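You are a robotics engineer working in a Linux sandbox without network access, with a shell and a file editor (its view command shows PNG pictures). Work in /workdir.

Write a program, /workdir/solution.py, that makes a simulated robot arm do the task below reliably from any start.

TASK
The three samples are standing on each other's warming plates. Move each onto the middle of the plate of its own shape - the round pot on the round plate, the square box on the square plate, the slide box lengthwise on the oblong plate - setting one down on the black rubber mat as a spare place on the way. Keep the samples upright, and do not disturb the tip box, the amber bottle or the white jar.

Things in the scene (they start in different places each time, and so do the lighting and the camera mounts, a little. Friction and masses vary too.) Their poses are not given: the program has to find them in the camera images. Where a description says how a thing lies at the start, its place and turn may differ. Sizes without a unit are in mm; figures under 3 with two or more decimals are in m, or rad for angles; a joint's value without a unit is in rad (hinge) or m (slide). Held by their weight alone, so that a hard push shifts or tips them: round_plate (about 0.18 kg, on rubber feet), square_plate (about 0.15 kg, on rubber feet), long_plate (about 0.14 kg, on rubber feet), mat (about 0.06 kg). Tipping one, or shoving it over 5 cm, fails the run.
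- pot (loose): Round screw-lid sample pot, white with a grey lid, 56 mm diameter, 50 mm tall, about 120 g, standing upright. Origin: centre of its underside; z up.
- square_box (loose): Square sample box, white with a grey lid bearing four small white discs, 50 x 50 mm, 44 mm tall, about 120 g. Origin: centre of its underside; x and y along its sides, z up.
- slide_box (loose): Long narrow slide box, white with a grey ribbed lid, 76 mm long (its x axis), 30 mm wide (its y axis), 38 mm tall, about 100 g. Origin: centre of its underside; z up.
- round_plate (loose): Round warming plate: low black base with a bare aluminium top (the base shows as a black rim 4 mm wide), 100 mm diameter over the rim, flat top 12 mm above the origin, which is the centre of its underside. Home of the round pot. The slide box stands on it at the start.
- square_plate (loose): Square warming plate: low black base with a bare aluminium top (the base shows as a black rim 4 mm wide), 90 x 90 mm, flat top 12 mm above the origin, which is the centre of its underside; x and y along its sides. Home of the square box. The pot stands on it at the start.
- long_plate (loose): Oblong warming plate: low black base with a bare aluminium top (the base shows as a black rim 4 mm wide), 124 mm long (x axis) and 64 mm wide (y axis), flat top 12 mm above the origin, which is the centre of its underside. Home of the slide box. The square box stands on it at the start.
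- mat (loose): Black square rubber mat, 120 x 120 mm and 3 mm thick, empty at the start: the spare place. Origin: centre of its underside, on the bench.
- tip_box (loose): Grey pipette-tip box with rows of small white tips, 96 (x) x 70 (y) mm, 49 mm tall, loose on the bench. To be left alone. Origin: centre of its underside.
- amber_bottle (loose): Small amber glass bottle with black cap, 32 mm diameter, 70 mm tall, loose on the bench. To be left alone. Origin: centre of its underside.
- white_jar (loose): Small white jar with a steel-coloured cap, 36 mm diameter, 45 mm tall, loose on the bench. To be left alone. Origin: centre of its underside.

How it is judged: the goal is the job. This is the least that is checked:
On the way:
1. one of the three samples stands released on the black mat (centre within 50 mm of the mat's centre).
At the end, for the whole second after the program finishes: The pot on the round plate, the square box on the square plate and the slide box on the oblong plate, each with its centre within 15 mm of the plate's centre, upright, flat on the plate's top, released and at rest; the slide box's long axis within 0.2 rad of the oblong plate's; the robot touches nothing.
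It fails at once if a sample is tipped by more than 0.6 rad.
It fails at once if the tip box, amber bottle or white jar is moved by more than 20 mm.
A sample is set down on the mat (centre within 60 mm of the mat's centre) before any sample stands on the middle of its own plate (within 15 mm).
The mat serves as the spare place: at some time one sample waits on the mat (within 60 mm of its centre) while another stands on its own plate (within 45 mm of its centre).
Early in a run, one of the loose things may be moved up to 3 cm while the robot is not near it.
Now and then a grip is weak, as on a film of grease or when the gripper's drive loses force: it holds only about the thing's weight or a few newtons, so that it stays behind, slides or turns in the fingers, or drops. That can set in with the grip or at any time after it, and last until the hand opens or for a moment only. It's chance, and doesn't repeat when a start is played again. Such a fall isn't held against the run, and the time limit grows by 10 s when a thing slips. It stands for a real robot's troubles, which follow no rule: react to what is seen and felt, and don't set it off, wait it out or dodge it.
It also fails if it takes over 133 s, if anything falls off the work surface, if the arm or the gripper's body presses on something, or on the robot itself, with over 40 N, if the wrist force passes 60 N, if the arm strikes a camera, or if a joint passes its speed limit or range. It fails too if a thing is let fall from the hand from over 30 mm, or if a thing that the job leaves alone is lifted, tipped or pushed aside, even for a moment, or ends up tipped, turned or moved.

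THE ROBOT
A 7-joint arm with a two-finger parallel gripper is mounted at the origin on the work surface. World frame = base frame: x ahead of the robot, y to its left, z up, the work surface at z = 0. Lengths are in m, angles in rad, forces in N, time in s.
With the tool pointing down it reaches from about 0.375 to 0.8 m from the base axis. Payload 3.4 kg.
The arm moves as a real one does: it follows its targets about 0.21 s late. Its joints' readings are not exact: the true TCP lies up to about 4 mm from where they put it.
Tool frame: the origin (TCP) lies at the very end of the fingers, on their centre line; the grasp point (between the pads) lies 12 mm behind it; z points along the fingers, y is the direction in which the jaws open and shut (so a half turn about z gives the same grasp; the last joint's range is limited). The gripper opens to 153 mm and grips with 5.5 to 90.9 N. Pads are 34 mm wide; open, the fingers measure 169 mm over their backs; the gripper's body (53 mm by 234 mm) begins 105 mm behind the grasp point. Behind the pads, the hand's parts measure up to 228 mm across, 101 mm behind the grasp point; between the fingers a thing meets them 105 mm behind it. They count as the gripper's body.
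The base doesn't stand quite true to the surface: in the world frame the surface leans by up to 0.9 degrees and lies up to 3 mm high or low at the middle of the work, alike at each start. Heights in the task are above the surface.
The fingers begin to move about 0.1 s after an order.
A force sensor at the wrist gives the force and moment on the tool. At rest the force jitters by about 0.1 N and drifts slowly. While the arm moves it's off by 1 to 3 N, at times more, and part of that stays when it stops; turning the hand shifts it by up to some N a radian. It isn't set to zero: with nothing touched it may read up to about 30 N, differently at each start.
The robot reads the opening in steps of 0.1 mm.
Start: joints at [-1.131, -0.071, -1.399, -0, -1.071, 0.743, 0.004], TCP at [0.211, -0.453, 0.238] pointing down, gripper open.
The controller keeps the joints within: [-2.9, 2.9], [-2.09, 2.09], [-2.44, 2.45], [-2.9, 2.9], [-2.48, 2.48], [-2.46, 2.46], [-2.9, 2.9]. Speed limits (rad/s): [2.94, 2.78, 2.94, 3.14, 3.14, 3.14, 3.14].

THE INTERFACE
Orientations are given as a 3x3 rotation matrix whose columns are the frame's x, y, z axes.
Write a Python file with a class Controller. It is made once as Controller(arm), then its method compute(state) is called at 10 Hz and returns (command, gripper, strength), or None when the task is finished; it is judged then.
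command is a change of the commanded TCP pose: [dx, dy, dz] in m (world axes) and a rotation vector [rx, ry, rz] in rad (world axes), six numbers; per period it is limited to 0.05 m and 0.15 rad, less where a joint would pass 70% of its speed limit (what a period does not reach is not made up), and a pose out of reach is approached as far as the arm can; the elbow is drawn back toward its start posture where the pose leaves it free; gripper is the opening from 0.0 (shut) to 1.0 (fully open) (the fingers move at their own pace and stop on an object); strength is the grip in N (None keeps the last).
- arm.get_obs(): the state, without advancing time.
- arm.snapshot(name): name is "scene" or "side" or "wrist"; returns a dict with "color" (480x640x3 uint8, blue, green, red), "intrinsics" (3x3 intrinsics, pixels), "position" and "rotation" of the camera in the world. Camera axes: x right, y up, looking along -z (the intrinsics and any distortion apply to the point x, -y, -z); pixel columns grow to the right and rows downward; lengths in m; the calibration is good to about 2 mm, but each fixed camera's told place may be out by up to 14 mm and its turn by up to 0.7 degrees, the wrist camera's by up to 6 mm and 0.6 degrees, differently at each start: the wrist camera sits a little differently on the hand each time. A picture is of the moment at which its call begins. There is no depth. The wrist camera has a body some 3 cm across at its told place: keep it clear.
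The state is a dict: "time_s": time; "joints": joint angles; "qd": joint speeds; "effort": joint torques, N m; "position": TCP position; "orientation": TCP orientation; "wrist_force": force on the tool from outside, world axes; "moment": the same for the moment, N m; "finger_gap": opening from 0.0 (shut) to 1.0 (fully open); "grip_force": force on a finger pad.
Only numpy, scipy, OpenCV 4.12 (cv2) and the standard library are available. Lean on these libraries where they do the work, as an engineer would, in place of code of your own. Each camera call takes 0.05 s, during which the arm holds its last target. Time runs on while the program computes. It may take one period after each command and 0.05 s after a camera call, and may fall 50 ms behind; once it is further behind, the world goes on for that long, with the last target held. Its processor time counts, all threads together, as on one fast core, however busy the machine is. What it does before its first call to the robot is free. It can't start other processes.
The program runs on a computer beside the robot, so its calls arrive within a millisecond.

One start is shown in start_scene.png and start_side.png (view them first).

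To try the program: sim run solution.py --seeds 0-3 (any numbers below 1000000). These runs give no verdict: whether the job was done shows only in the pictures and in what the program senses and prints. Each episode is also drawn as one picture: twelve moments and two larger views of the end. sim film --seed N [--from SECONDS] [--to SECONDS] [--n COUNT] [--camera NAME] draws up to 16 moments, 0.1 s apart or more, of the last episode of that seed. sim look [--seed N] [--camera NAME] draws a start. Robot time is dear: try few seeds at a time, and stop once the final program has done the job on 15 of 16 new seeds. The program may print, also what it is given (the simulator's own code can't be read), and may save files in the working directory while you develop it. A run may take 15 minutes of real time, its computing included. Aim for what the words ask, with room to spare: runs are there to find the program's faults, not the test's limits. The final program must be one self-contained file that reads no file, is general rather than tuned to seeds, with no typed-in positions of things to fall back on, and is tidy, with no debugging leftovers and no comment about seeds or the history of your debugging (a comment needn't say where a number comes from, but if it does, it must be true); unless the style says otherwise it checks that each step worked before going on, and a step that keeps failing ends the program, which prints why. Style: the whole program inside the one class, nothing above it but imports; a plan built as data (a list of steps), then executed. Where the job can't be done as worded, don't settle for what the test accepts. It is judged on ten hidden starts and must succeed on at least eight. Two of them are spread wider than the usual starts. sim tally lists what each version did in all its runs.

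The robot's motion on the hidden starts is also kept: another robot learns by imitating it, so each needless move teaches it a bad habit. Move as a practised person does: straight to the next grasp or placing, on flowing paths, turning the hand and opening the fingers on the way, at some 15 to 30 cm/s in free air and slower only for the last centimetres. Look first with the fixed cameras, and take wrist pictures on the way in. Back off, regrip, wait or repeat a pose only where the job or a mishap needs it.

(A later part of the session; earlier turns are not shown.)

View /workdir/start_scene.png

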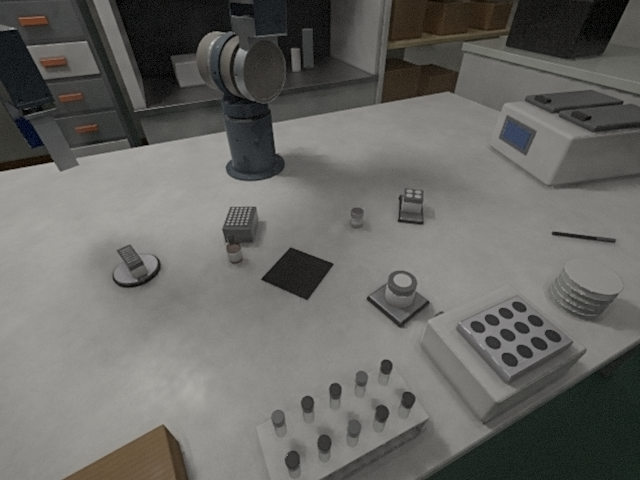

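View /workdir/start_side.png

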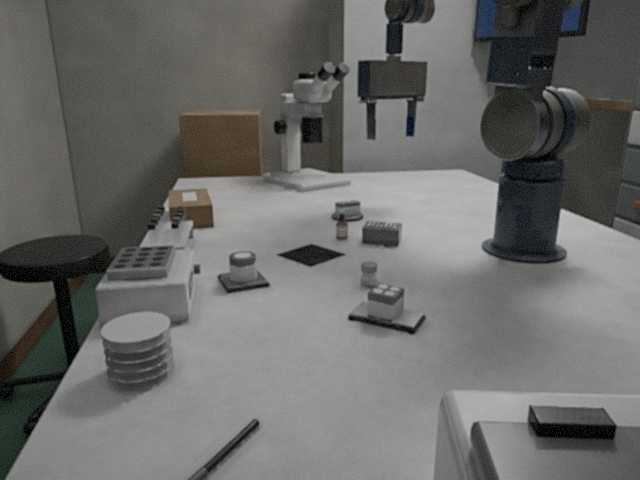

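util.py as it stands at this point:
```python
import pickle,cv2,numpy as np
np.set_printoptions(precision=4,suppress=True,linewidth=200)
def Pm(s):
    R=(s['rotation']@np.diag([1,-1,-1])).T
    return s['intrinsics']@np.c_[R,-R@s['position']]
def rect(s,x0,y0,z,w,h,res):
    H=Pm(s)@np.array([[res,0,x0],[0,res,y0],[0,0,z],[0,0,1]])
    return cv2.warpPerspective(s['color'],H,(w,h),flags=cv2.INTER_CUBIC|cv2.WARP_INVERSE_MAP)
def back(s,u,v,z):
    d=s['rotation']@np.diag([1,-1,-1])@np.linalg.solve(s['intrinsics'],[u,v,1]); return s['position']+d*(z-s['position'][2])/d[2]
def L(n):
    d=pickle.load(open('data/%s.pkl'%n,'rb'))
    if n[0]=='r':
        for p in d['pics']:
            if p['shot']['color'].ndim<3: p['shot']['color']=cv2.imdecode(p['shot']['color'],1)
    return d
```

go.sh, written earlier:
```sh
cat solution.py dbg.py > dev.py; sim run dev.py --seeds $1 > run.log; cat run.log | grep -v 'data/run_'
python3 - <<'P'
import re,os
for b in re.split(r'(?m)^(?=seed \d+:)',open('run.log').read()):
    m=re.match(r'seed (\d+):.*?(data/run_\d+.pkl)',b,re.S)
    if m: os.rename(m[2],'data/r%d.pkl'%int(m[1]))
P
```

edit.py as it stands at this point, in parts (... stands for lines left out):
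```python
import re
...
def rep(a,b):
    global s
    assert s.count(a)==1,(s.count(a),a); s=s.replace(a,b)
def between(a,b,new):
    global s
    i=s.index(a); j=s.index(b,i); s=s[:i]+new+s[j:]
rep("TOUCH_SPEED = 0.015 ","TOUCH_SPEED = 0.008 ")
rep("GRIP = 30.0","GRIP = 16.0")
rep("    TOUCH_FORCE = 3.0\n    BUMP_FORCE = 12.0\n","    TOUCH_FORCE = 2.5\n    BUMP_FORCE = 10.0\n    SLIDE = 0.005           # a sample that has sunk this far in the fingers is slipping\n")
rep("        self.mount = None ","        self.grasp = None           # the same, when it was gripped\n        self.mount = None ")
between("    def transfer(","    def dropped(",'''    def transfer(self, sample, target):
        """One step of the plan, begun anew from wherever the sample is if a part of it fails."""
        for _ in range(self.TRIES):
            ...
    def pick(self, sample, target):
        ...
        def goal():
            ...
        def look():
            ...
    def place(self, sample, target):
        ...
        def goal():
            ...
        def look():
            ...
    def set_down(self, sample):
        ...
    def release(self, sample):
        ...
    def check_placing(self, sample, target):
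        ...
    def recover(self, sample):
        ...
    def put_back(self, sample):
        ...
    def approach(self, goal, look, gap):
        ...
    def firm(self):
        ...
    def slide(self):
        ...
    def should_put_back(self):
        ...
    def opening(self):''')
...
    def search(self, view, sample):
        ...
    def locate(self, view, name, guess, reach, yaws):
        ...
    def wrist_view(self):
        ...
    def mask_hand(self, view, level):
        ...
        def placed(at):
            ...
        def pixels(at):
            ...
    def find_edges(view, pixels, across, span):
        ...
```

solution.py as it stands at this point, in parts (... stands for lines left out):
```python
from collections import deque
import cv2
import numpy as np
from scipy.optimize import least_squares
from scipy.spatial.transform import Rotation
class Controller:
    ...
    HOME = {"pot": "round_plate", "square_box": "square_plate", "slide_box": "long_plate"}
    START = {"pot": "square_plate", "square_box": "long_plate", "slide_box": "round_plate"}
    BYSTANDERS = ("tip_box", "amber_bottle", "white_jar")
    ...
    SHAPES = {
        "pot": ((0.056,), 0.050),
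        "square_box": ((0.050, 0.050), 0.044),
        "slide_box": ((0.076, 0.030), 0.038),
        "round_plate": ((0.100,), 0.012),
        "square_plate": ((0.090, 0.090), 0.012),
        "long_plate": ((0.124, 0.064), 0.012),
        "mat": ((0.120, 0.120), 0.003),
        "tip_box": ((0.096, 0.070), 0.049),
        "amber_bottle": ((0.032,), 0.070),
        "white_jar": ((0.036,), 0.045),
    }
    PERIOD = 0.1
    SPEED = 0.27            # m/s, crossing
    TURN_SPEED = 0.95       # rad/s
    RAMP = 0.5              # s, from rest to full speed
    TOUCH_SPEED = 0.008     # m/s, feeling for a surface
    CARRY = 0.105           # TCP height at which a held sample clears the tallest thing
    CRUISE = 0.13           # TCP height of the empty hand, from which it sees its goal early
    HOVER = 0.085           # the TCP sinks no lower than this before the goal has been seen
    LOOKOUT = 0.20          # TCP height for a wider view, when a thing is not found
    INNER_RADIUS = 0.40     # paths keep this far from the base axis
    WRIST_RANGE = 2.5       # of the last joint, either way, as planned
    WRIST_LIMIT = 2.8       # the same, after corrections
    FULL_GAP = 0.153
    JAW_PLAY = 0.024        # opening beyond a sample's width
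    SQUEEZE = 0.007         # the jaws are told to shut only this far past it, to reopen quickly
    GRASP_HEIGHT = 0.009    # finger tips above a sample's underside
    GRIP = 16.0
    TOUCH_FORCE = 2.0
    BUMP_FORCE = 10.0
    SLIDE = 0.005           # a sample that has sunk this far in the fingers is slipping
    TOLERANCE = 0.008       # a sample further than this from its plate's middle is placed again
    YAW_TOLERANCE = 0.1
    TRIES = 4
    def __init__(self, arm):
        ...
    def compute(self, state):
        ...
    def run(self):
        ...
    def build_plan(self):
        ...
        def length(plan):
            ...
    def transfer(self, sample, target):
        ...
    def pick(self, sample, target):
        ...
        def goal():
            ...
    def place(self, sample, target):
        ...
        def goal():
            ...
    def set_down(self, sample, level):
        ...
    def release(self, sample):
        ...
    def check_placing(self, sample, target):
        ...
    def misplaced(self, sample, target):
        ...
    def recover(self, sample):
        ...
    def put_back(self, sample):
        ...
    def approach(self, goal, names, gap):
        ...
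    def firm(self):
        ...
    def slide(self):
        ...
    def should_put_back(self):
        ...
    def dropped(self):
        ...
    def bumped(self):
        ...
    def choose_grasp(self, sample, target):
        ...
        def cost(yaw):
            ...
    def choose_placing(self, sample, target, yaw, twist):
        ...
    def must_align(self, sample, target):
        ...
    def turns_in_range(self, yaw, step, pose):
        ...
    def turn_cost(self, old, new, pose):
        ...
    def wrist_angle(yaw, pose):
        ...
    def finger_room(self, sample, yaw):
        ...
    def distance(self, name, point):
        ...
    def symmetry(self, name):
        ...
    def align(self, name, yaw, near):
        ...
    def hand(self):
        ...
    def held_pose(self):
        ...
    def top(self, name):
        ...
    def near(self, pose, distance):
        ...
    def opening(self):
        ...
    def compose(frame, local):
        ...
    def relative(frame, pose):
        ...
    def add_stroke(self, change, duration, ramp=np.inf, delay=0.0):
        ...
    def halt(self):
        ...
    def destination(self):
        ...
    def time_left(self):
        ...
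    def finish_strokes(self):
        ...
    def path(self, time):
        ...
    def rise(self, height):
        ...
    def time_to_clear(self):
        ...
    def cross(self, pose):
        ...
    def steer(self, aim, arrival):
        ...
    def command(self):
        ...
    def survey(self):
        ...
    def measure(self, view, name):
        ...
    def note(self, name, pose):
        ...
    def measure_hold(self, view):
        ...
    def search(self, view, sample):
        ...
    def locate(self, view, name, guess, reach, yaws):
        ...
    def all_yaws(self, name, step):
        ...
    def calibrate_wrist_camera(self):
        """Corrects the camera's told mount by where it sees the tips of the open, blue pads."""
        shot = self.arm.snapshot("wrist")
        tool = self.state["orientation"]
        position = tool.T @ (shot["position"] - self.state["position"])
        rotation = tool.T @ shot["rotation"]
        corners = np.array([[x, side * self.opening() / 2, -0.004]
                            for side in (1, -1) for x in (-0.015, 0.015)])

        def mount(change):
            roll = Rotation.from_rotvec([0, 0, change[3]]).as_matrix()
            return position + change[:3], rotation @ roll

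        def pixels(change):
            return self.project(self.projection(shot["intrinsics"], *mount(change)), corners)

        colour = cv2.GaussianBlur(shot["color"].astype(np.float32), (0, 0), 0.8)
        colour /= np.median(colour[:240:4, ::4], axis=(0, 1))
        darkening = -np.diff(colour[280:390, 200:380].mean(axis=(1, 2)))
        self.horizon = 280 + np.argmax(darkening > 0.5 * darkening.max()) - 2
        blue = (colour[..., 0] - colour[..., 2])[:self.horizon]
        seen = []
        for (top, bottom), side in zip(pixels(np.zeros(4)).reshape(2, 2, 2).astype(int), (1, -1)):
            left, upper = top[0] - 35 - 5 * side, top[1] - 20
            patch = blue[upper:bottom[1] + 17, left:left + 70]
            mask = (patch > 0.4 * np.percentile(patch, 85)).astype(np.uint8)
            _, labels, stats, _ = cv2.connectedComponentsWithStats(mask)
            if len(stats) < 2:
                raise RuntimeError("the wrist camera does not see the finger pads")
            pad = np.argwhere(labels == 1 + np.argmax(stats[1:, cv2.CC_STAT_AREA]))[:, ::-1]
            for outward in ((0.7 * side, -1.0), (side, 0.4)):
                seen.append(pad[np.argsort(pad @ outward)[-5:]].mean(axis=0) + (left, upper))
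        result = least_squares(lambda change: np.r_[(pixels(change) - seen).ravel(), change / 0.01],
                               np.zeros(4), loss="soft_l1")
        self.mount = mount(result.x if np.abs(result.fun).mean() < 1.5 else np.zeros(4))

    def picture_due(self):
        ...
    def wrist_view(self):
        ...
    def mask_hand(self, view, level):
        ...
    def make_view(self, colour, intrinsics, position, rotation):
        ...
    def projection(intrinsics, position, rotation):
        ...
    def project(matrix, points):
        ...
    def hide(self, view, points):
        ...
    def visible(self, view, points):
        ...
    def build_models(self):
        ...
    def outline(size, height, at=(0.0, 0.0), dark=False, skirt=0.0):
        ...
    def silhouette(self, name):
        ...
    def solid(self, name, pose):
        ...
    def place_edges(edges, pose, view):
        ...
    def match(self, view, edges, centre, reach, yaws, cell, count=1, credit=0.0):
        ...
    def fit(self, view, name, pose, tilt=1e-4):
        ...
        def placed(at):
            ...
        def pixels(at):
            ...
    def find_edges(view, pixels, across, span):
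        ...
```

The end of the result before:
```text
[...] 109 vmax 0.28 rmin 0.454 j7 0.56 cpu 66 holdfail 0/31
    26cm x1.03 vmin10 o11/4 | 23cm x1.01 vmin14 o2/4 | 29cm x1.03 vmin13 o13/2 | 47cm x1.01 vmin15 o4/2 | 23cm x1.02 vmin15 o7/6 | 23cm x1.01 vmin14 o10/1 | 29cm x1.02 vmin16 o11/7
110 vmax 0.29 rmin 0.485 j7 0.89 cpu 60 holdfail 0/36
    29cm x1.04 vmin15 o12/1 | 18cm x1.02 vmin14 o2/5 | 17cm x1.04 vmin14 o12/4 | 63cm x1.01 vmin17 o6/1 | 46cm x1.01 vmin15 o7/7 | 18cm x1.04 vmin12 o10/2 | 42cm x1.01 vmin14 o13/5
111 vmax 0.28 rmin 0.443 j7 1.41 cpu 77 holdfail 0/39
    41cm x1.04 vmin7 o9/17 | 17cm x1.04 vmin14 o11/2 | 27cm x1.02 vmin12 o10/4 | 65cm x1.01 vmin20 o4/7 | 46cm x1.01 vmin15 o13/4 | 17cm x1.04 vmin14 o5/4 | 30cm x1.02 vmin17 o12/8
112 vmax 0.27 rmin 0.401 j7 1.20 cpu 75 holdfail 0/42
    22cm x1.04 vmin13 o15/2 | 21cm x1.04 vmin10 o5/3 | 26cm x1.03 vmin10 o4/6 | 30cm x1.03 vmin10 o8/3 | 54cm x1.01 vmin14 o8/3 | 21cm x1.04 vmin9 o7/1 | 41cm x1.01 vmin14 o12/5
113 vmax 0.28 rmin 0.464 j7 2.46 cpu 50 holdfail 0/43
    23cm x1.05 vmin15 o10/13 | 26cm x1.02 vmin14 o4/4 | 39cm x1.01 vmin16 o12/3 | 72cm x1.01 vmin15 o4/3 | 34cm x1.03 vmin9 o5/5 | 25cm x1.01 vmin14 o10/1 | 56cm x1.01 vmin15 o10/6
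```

```bash
cd /workdir; python3 - <<'E'
from util import *
ims=[]
for n in ('r106','r103','r104'):
    im=L(n)['pics'][0]['shot']['color']; w=cv2.GaussianBlur(im.astype(np.float32),(0,0),.8); w/=np.median(w[:240:4,::4],axis=(0,1)); b=w[...,0]-w[...,2]; r=b/(w.mean(2)+.15)
    ims.append(np.hstack([np.hstack([x[230:340,60:200],x[230:340,390:490]]) for x in (cv2.convertScaleAbs(im,alpha=1.5),cv2.cvtColor(np.clip(b*500+30,0,255).astype(np.uint8),8),cv2.cvtColor(np.clip(r*250+30,0,255).astype(np.uint8),8))]))
cv2.imwrite('m.png',cv2.resize(np.vstack(ims),None,fx=2.6,fy=2.6))
E
```

View /workdir/m.png

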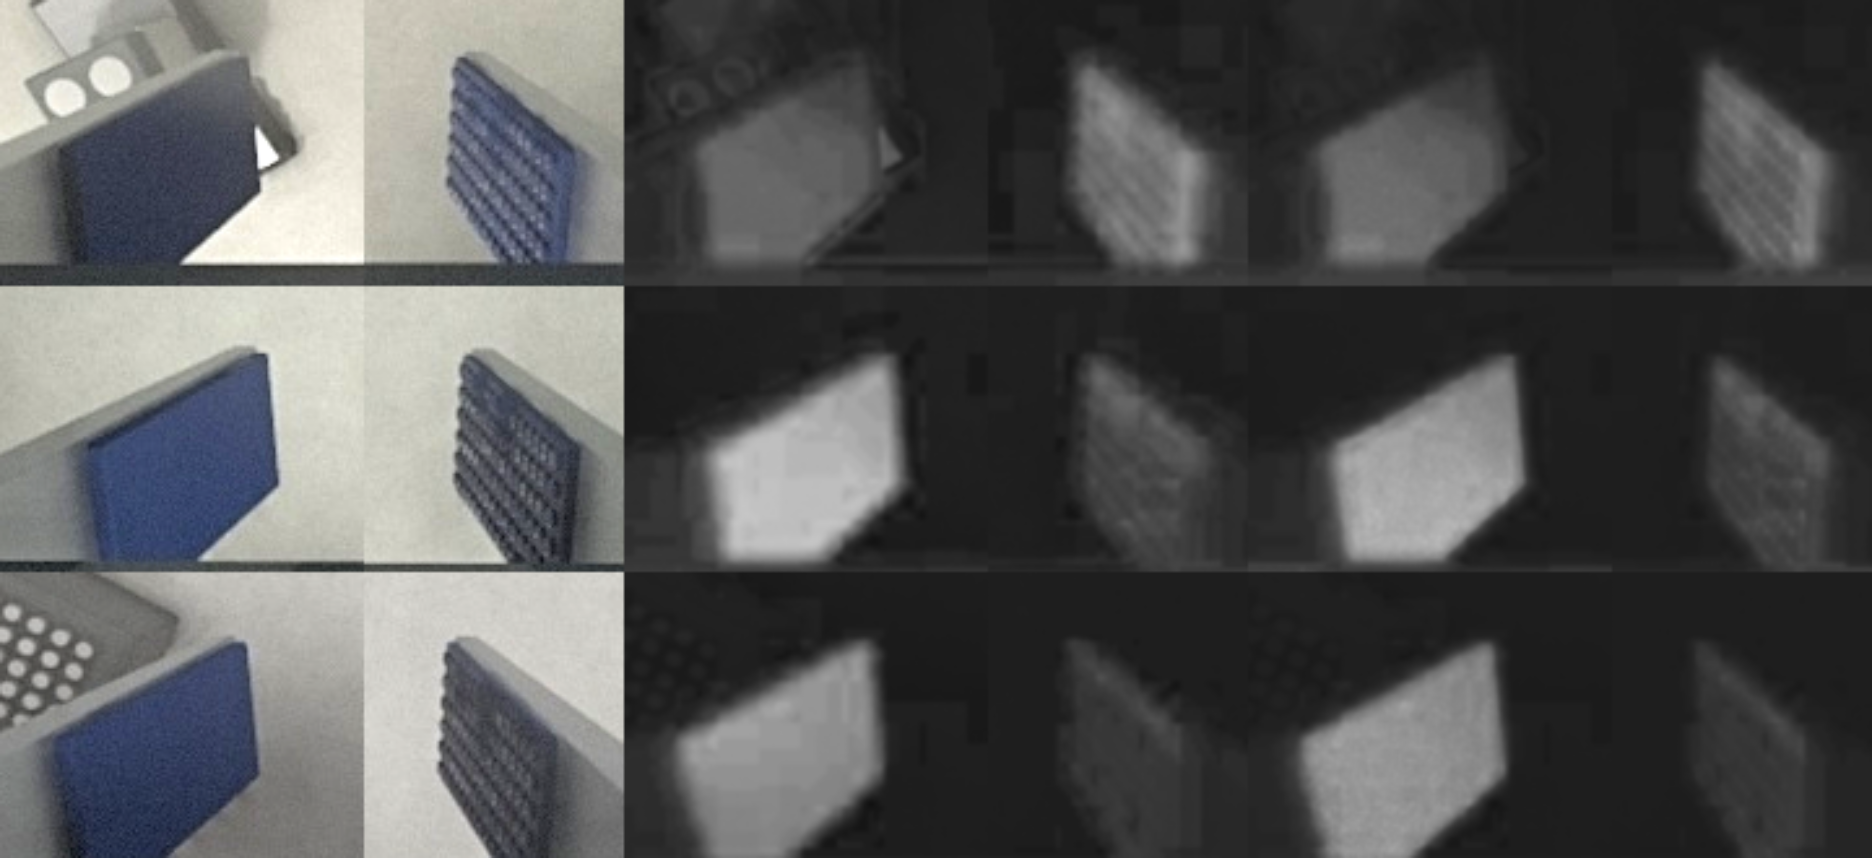

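```bash
cd /workdir; cat > edit9.py <<'E'
exec(open('edit.py').read().split('rep("TOUCH_SPEED')[0])
rep('''        blue = (colour[..., 0] - colour[..., 2])[:self.horizon]
''','''        colour = colour[:self.horizon]
        blue = (colour[..., 0] - colour[..., 2]) * (colour[..., 2] < 1.0)     # glints left out
''')
open('solution.py','w').write(s)
E
python3 edit9.py; awk 'length>100{print FNR": "length}' solution.py; python3 - <<'E'
from util import *; from solution import Controller
for n in ['s04','s05','s21','r103','r104','r106']:
    d=L(n); sh,st=(d['wrist'],d['state']) if n[0]=='s' else (d['pics'][0]['shot'],d['pics'][0]['state'])
    class A: snapshot=lambda s,n:sh
    c=Controller(A()); c.state=st; c.calibrate_wrist_camera(); print(n,((c.mount[0]-[-.0655,-.0193,-.2058])*1000).round(1))
E
sim run solution.py --seeds 2000-2007 > f1.log; cat f1.log | grep -v printed
```

```text
s04 [ 0.9 -0.3 -6.3]
s05 [ 4.5  1.8 -2.7]
s21 [1.9 0.6 0.7]
r103 [-2.2  2.9 -0.6]
r104 [-2.3 -1.2 -0.8]
r106 [ 0.  -0.1  0.6]
seed 2000: ran (26.52 s, 0.57 s of it while the program computed)
  peaks (forces smoothed over 0.04 s; joint_speed as a share of its limit): {'wrist_N': 21.99, 'joint_speed': 0.21}
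    Plan: square_box to mat; slide_box to long_plate; pot to round_plate; square_box to square_plate
    Done: each sample stands on its own plate.
seed 2001: ran (27.27 s, 0.52 s of it while the program computed)
  peaks (forces smoothed over 0.04 s; joint_speed as a share of its limit): {'wrist_N': 23.81, 'joint_speed': 0.46}
    Plan: slide_box to mat; pot to round_plate; square_box to square_plate; slide_box to long_plate
    Done: each sample stands on its own plate.
seed 2002: ran (29.27 s, 0.47 s of it while the program computed)
  peaks (forces smoothed over 0.04 s; joint_speed as a share of its limit): {'wrist_N': 24.99, 'joint_speed': 0.42}
    Plan: slide_box to mat; pot to round_plate; square_box to square_plate; slide_box to long_plate
    Done: each sample stands on its own plate.
seed 2003: ran (29.09 s, 0.49 s of it while the program computed)
  peaks (forces smoothed over 0.04 s; joint_speed as a share of its limit): {'wrist_N': 22.07, 'joint_speed': 0.39}
    Plan: square_box to mat; slide_box to long_plate; pot to round_plate; square_box to square_plate
    Done: each sample stands on its own plate.
seed 2004: ran (27.77 s, 0.53 s of it while the program computed)
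  peaks (forces smoothed over 0.04 s; joint_speed as a share of its limit): {'wrist_N': 20.57, 'joint_speed': 0.3}
    Plan: square_box to mat; slide_box to long_plate; pot to round_plate; square_box to square_plate
    Done: each sample stands on its own plate.
seed 2005: ran (27.01 s, 0.51 s of it while the program computed)
  peaks (forces smoothed over 0.04 s; joint_speed as a share of its limit): {'wrist_N': 19.37, 'joint_speed': 0.35}
    Plan: slide_box to mat; pot to round_plate; square_box to square_plate; slide_box to long_plate
    Done: each sample stands on its own plate.
seed 2006: ran (30.69 s, 0.54 s of it while the program computed)
  peaks (forces smoothed over 0.04 s; joint_speed as a share of its limit): {'wrist_N': 21.36, 'joint_speed': 0.2}
    Plan: square_box to mat; slide_box to long_plate; pot to round_plate; square_box to square_plate
    Done: each sample stands on its own plate.
seed 2007: ran (27.16 s, 0.31 s of it while the program computed)
  peaks (forces smoothed over 0.04 s; joint_speed as a share of its limit): {'wrist_N': 22.98, 'joint_speed': 0.2}
    Plan: pot to mat; square_box to square_plate; slide_box to long_plate; pot to round_plate
    Done: each sample stands on its own plate.
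seed 2000 drawn, picture: /workdir/pics/film_70_2000.png
seed 2001 drawn, picture: /workdir/pics/film_70_2001.png
seed 2002 drawn, picture: /workdir/pics/film_70_2002.png
seed 2003 drawn, picture: /workdir/pics/film_70_2003.png
seed 2004 drawn, picture: /workdir/pics/film_70_2004.png
seed 2005 drawn, picture: /workdir/pics/film_70_2005.png
seed 2006 drawn, picture: /workdir/pics/film_70_2006.png
seed 2007 drawn, picture: /workdir/pics/film_70_2007.png
8 run
```

```bash
cd /workdir; sim run solution.py --seeds 2008-2015 > f2.log; grep -v -e printed -e Plan -e drawn f2.log; python3 - <<'E'
import cv2,glob,numpy as np
rows=[]
for s in range(2000,2016):
    im=cv2.imread(glob.glob('pics/film_*_%d.png'%s)[0])
    z=lambda a:cv2.resize(a,None,fx=2,fy=2,interpolation=cv2.INTER_CUBIC)
    a=np.hstack([z(im[60:190,25:245]),z(im[510:640,925:1145]),cv2.resize(im[675:1000,0:600],(480,260)),cv2.resize(im[800:1060,660:1140],(480,260))])
    cv2.putText(a,str(s),(5,20),0,.7,(0,255,255),2); rows.append(a)
for k in range(2): cv2.imwrite('m%d.png'%k,np.vstack(rows[k*8:k*8+8]))
E
```

View /workdir/m0.png

View /workdir/m1.png

```text
seed 2008: ran (26.64 s, 0.59 s of it while the program computed)
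  peaks (forces smoothed over 0.04 s; joint_speed as a share of its limit): {'wrist_N': 22.64, 'joint_speed': 0.39}
    Done: each sample stands on its own plate.
seed 2009: ran (28.69 s, 0.49 s of it while the program computed)
  peaks (forces smoothed over 0.04 s; joint_speed as a share of its limit): {'wrist_N': 21.99, 'joint_speed': 0.38}
    15.6 s, pot to round_plate: the sample is slipping
    Done: each sample stands on its own plate.
seed 2010: ran (28.03 s, 0.43 s of it while the program computed)
  peaks (forces smoothed over 0.04 s; joint_speed as a share of its limit): {'wrist_N': 23.53, 'joint_speed': 0.41}
    Done: each sample stands on its own plate.
seed 2011: ran (26.78 s, 0.38 s of it while the program computed)
  peaks (forces smoothed over 0.04 s; joint_speed as a share of its limit): {'wrist_N': 25.17, 'joint_speed': 0.38}
    Done: each sample stands on its own plate.
seed 2012: ran (26.49 s, 0.59 s of it while the program computed)
  peaks (forces smoothed over 0.04 s; joint_speed as a share of its limit): {'wrist_N': 26.74, 'joint_speed': 0.27}
    Done: each sample stands on its own plate.
seed 2013: ran (26.59 s, 0.69 s of it while the program computed)
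  peaks (forces smoothed over 0.04 s; joint_speed as a share of its limit): {'wrist_N': 22.01, 'joint_speed': 0.31}
    Done: each sample stands on its own plate.
seed 2014: ran (28.17 s, 0.53 s of it while the program computed)
  peaks (forces smoothed over 0.04 s; joint_speed as a share of its limit): {'wrist_N': 21.77, 'joint_speed': 0.4}
    Done: each sample stands on its own plate.
seed 2015: ran (29.82 s, 0.47 s of it while the program computed)
  peaks (forces smoothed over 0.04 s; joint_speed as a share of its limit): {'wrist_N': 25.23, 'joint_speed': 0.26}
    Done: each sample stands on its own plate.
8 run
```

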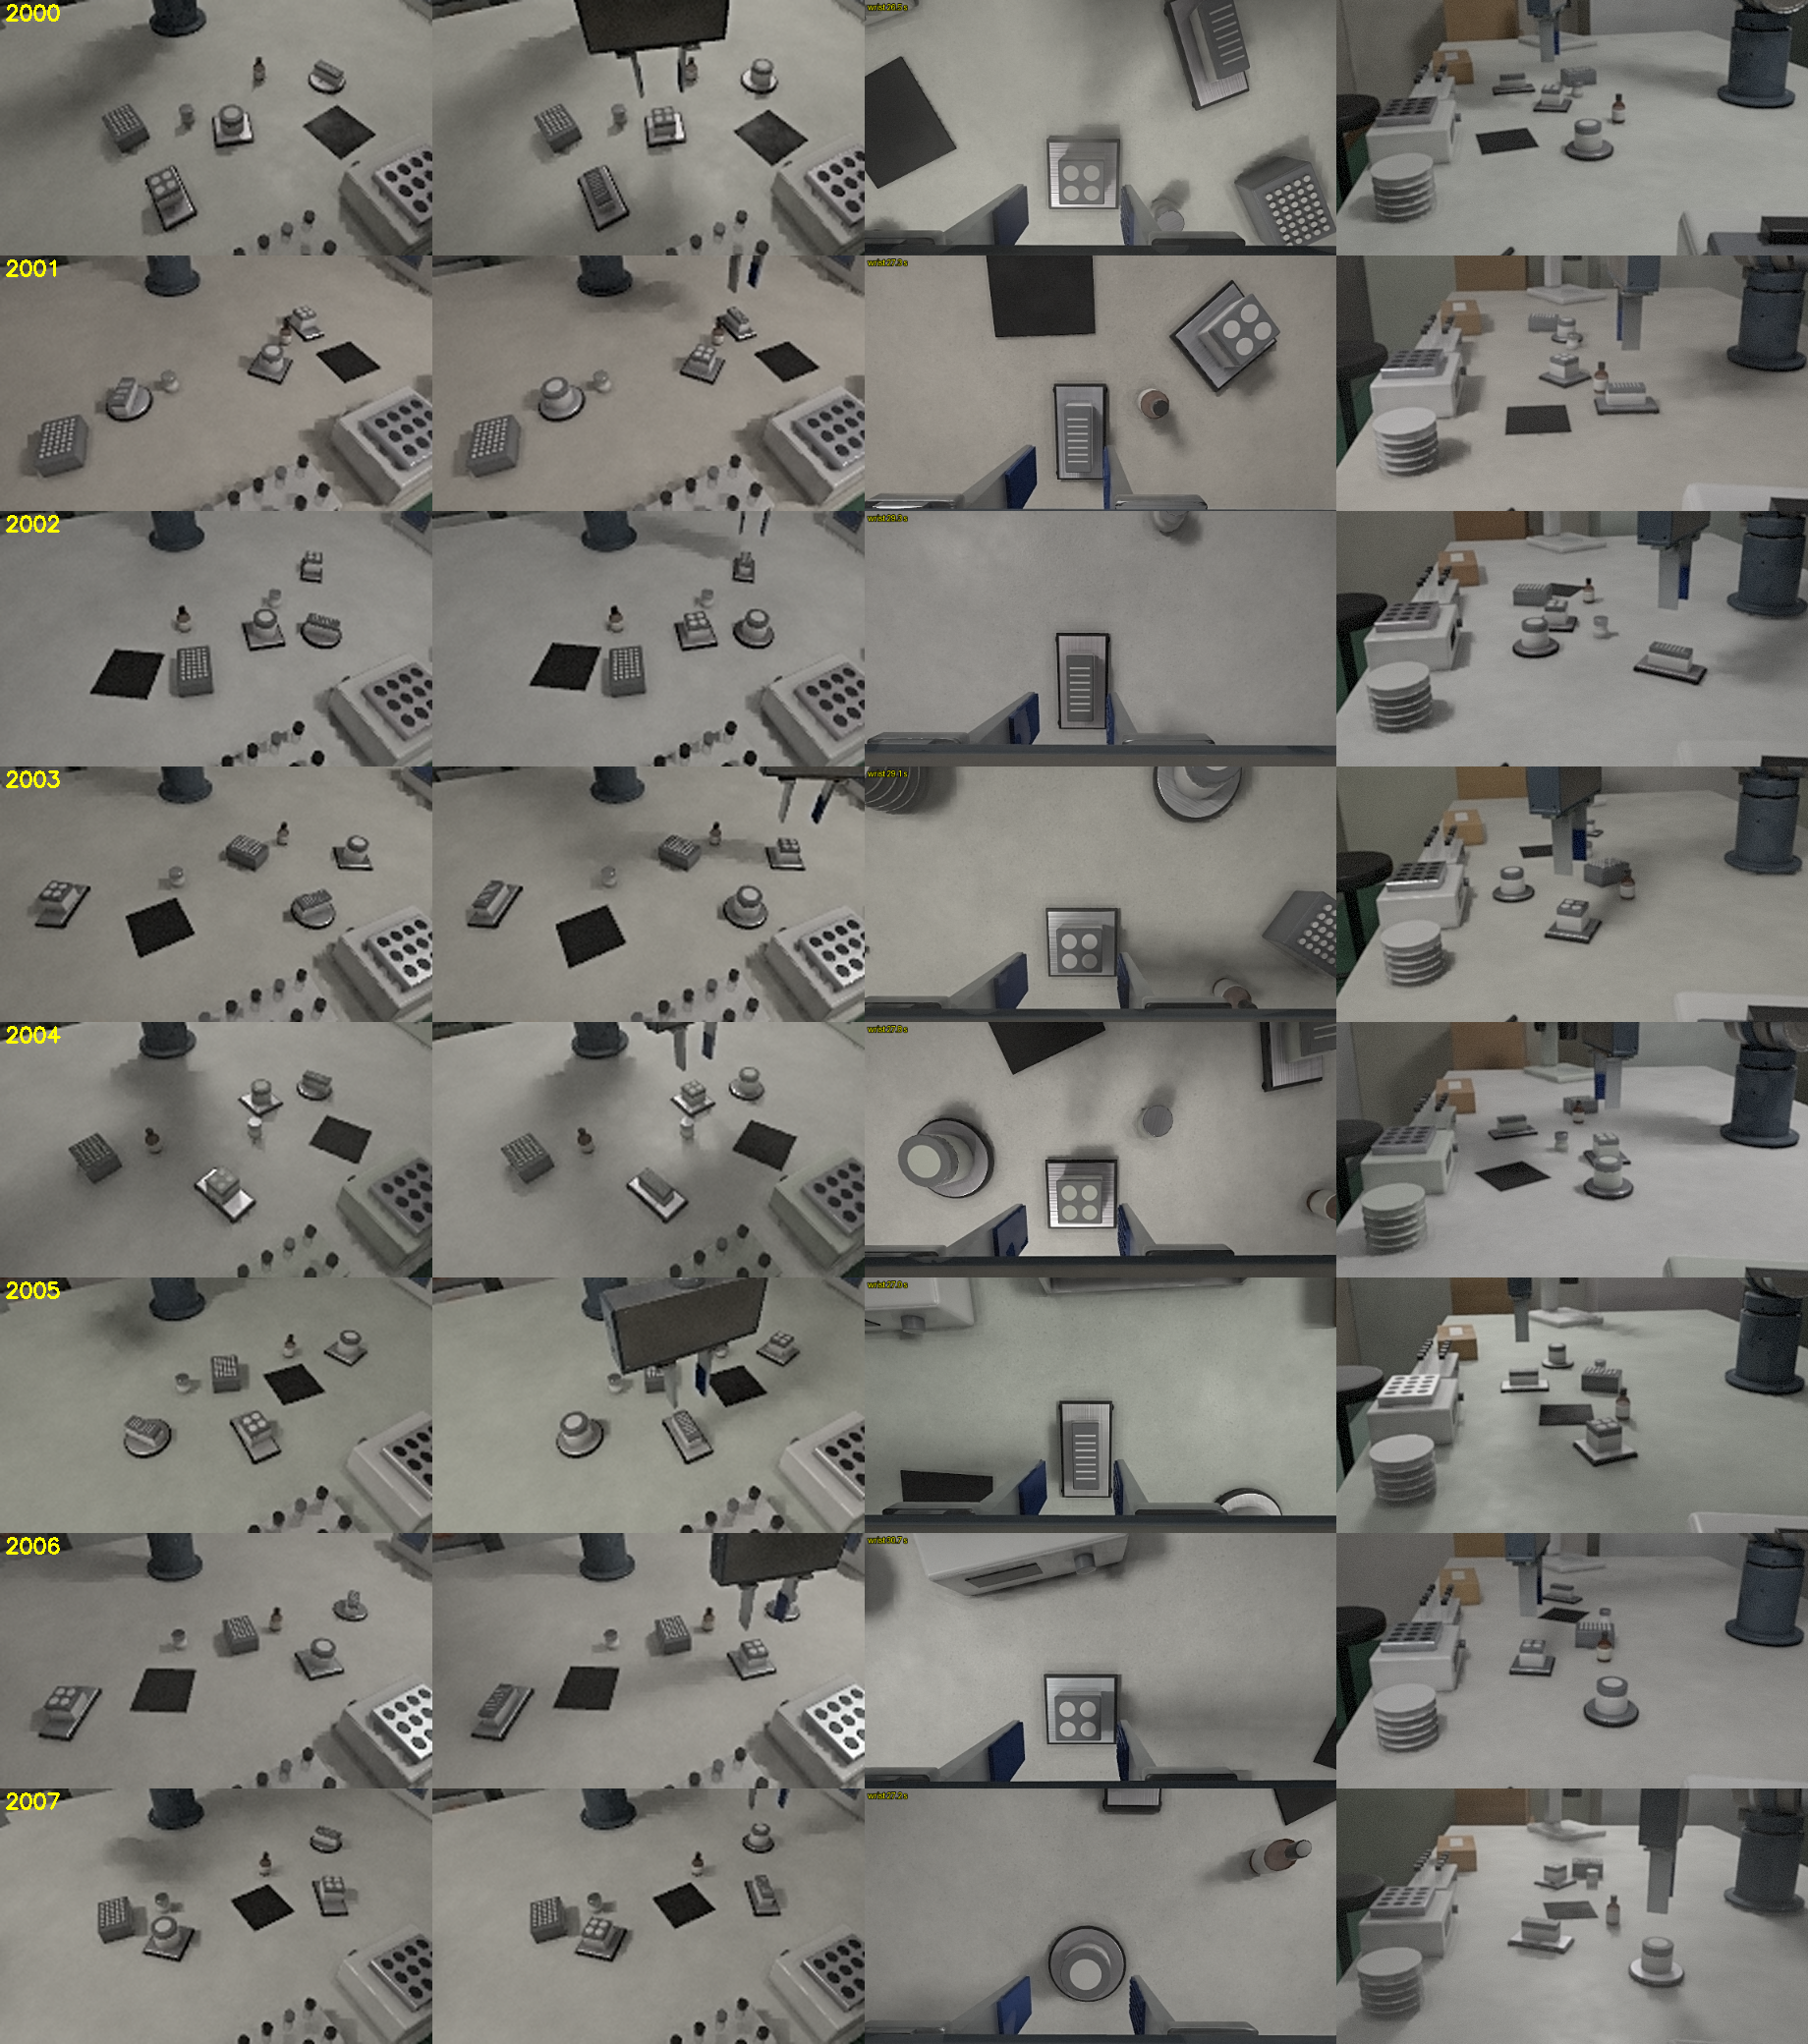

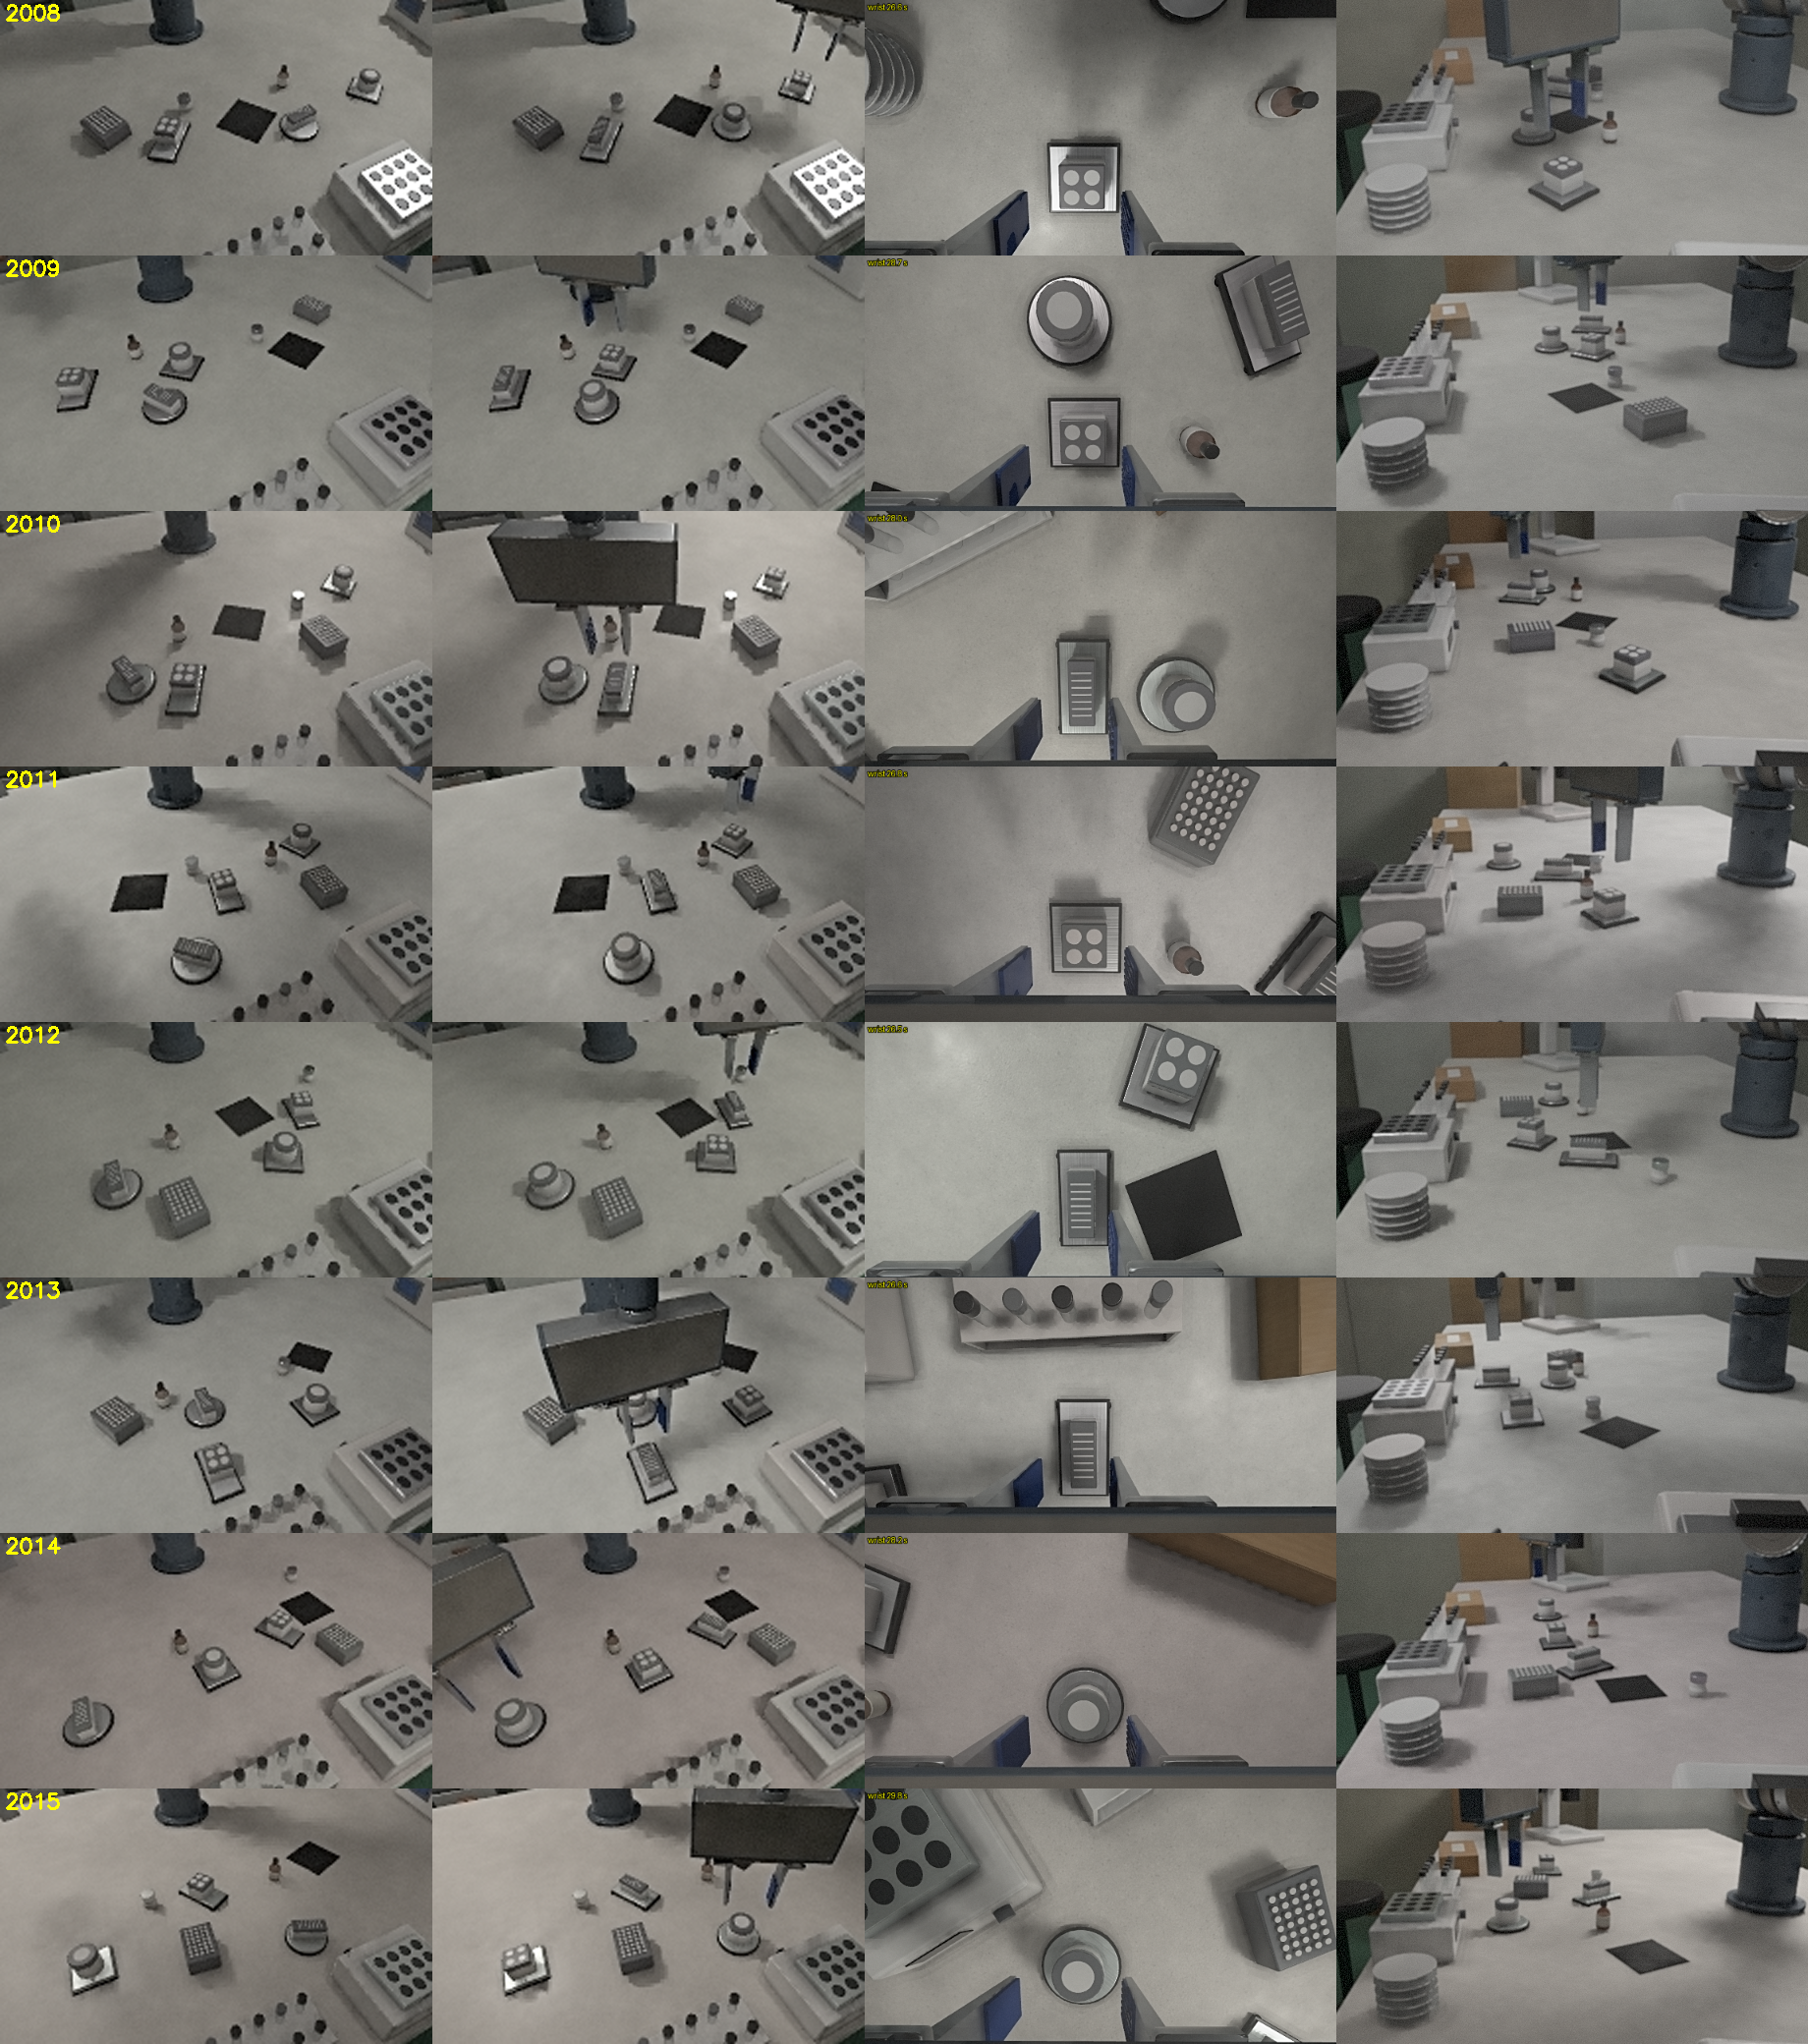

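```bash
cd /workdir; sim tally; head -8 solution.py; grep -n -i -E "seed|debug|open\(|pickle|todo" solution.py; grep -n "^[a-zA-Z]" solution.py; mkdir -p dev; mv edit*.py t[1-5].py ba.py per.py grab.py fly.py dbg.py inj.py dev.py show.py replay.py util.py stat.py.txt go.sh *.log m*.png data dev/; rm -rf __pycache__; ls
```

```text
version 1, grab.py: 2 runs, on seeds 0-1; peak wrist force 0 N, highest fall 0 mm, largest shift of a thing to be left alone 0 mm
version 2, grab.py: 24 runs, on seeds 0-23; peak wrist force 0 N, highest fall 0 mm, largest shift of a thing to be left alone 0 mm
version 3, fly.py: 4 runs, on seeds 1-4; peak wrist force 1 N, highest fall 0 mm, largest shift of a thing to be left alone 0 mm
version 4, dev.py: 2 runs, on seeds 1-2; peak wrist force 38 N, highest fall 0 mm, largest shift of a thing to be left alone 0 mm
version 5, dev.py: 6 runs, on seeds 3-8; peak wrist force 27 N, highest fall 0 mm, largest shift of a thing to be left alone 0 mm
version 6, dev.py: 4 runs, on seeds 9-12; peak wrist force 22 N, highest fall 77 mm, largest shift of a thing to be left alone 2 mm
version 7, dev.py: 3 runs, on seeds 13-15; peak wrist force 84 N, highest fall 46 mm, largest shift of a thing to be left alone 0 mm
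version 8, dev.py: 3 runs, on seeds 13-15; peak wrist force 32 N, highest fall 38 mm, largest shift of a thing to be left alone 0 mm
version 9, dev.py: 8 runs, on seeds 100-107; peak wrist force 27 N, highest fall 0 mm, largest shift of a thing to be left alone 0 mm
version 10, dev.py: 6 runs, on seeds 108-113; peak wrist force 29 N, highest fall 0 mm, largest shift of a thing to be left alone 0 mm
version 11, solution.py as it stands: 16 runs, on seeds 2000-2015; peak wrist force 27 N, highest fall 0 mm, largest shift of a thing to be left alone 0 mm
from collections import deque

import cv2
import numpy as np
from scipy.optimize import least_squares
from scipy.spatial.transform import Rotation


1:from collections import deque
3:import cv2
4:import numpy as np
5:from scipy.optimize import least_squares
6:from scipy.spatial.transform import Rotation
9:class Controller:
dev
pics
solution.py
start_scene.png
start_side.png
```

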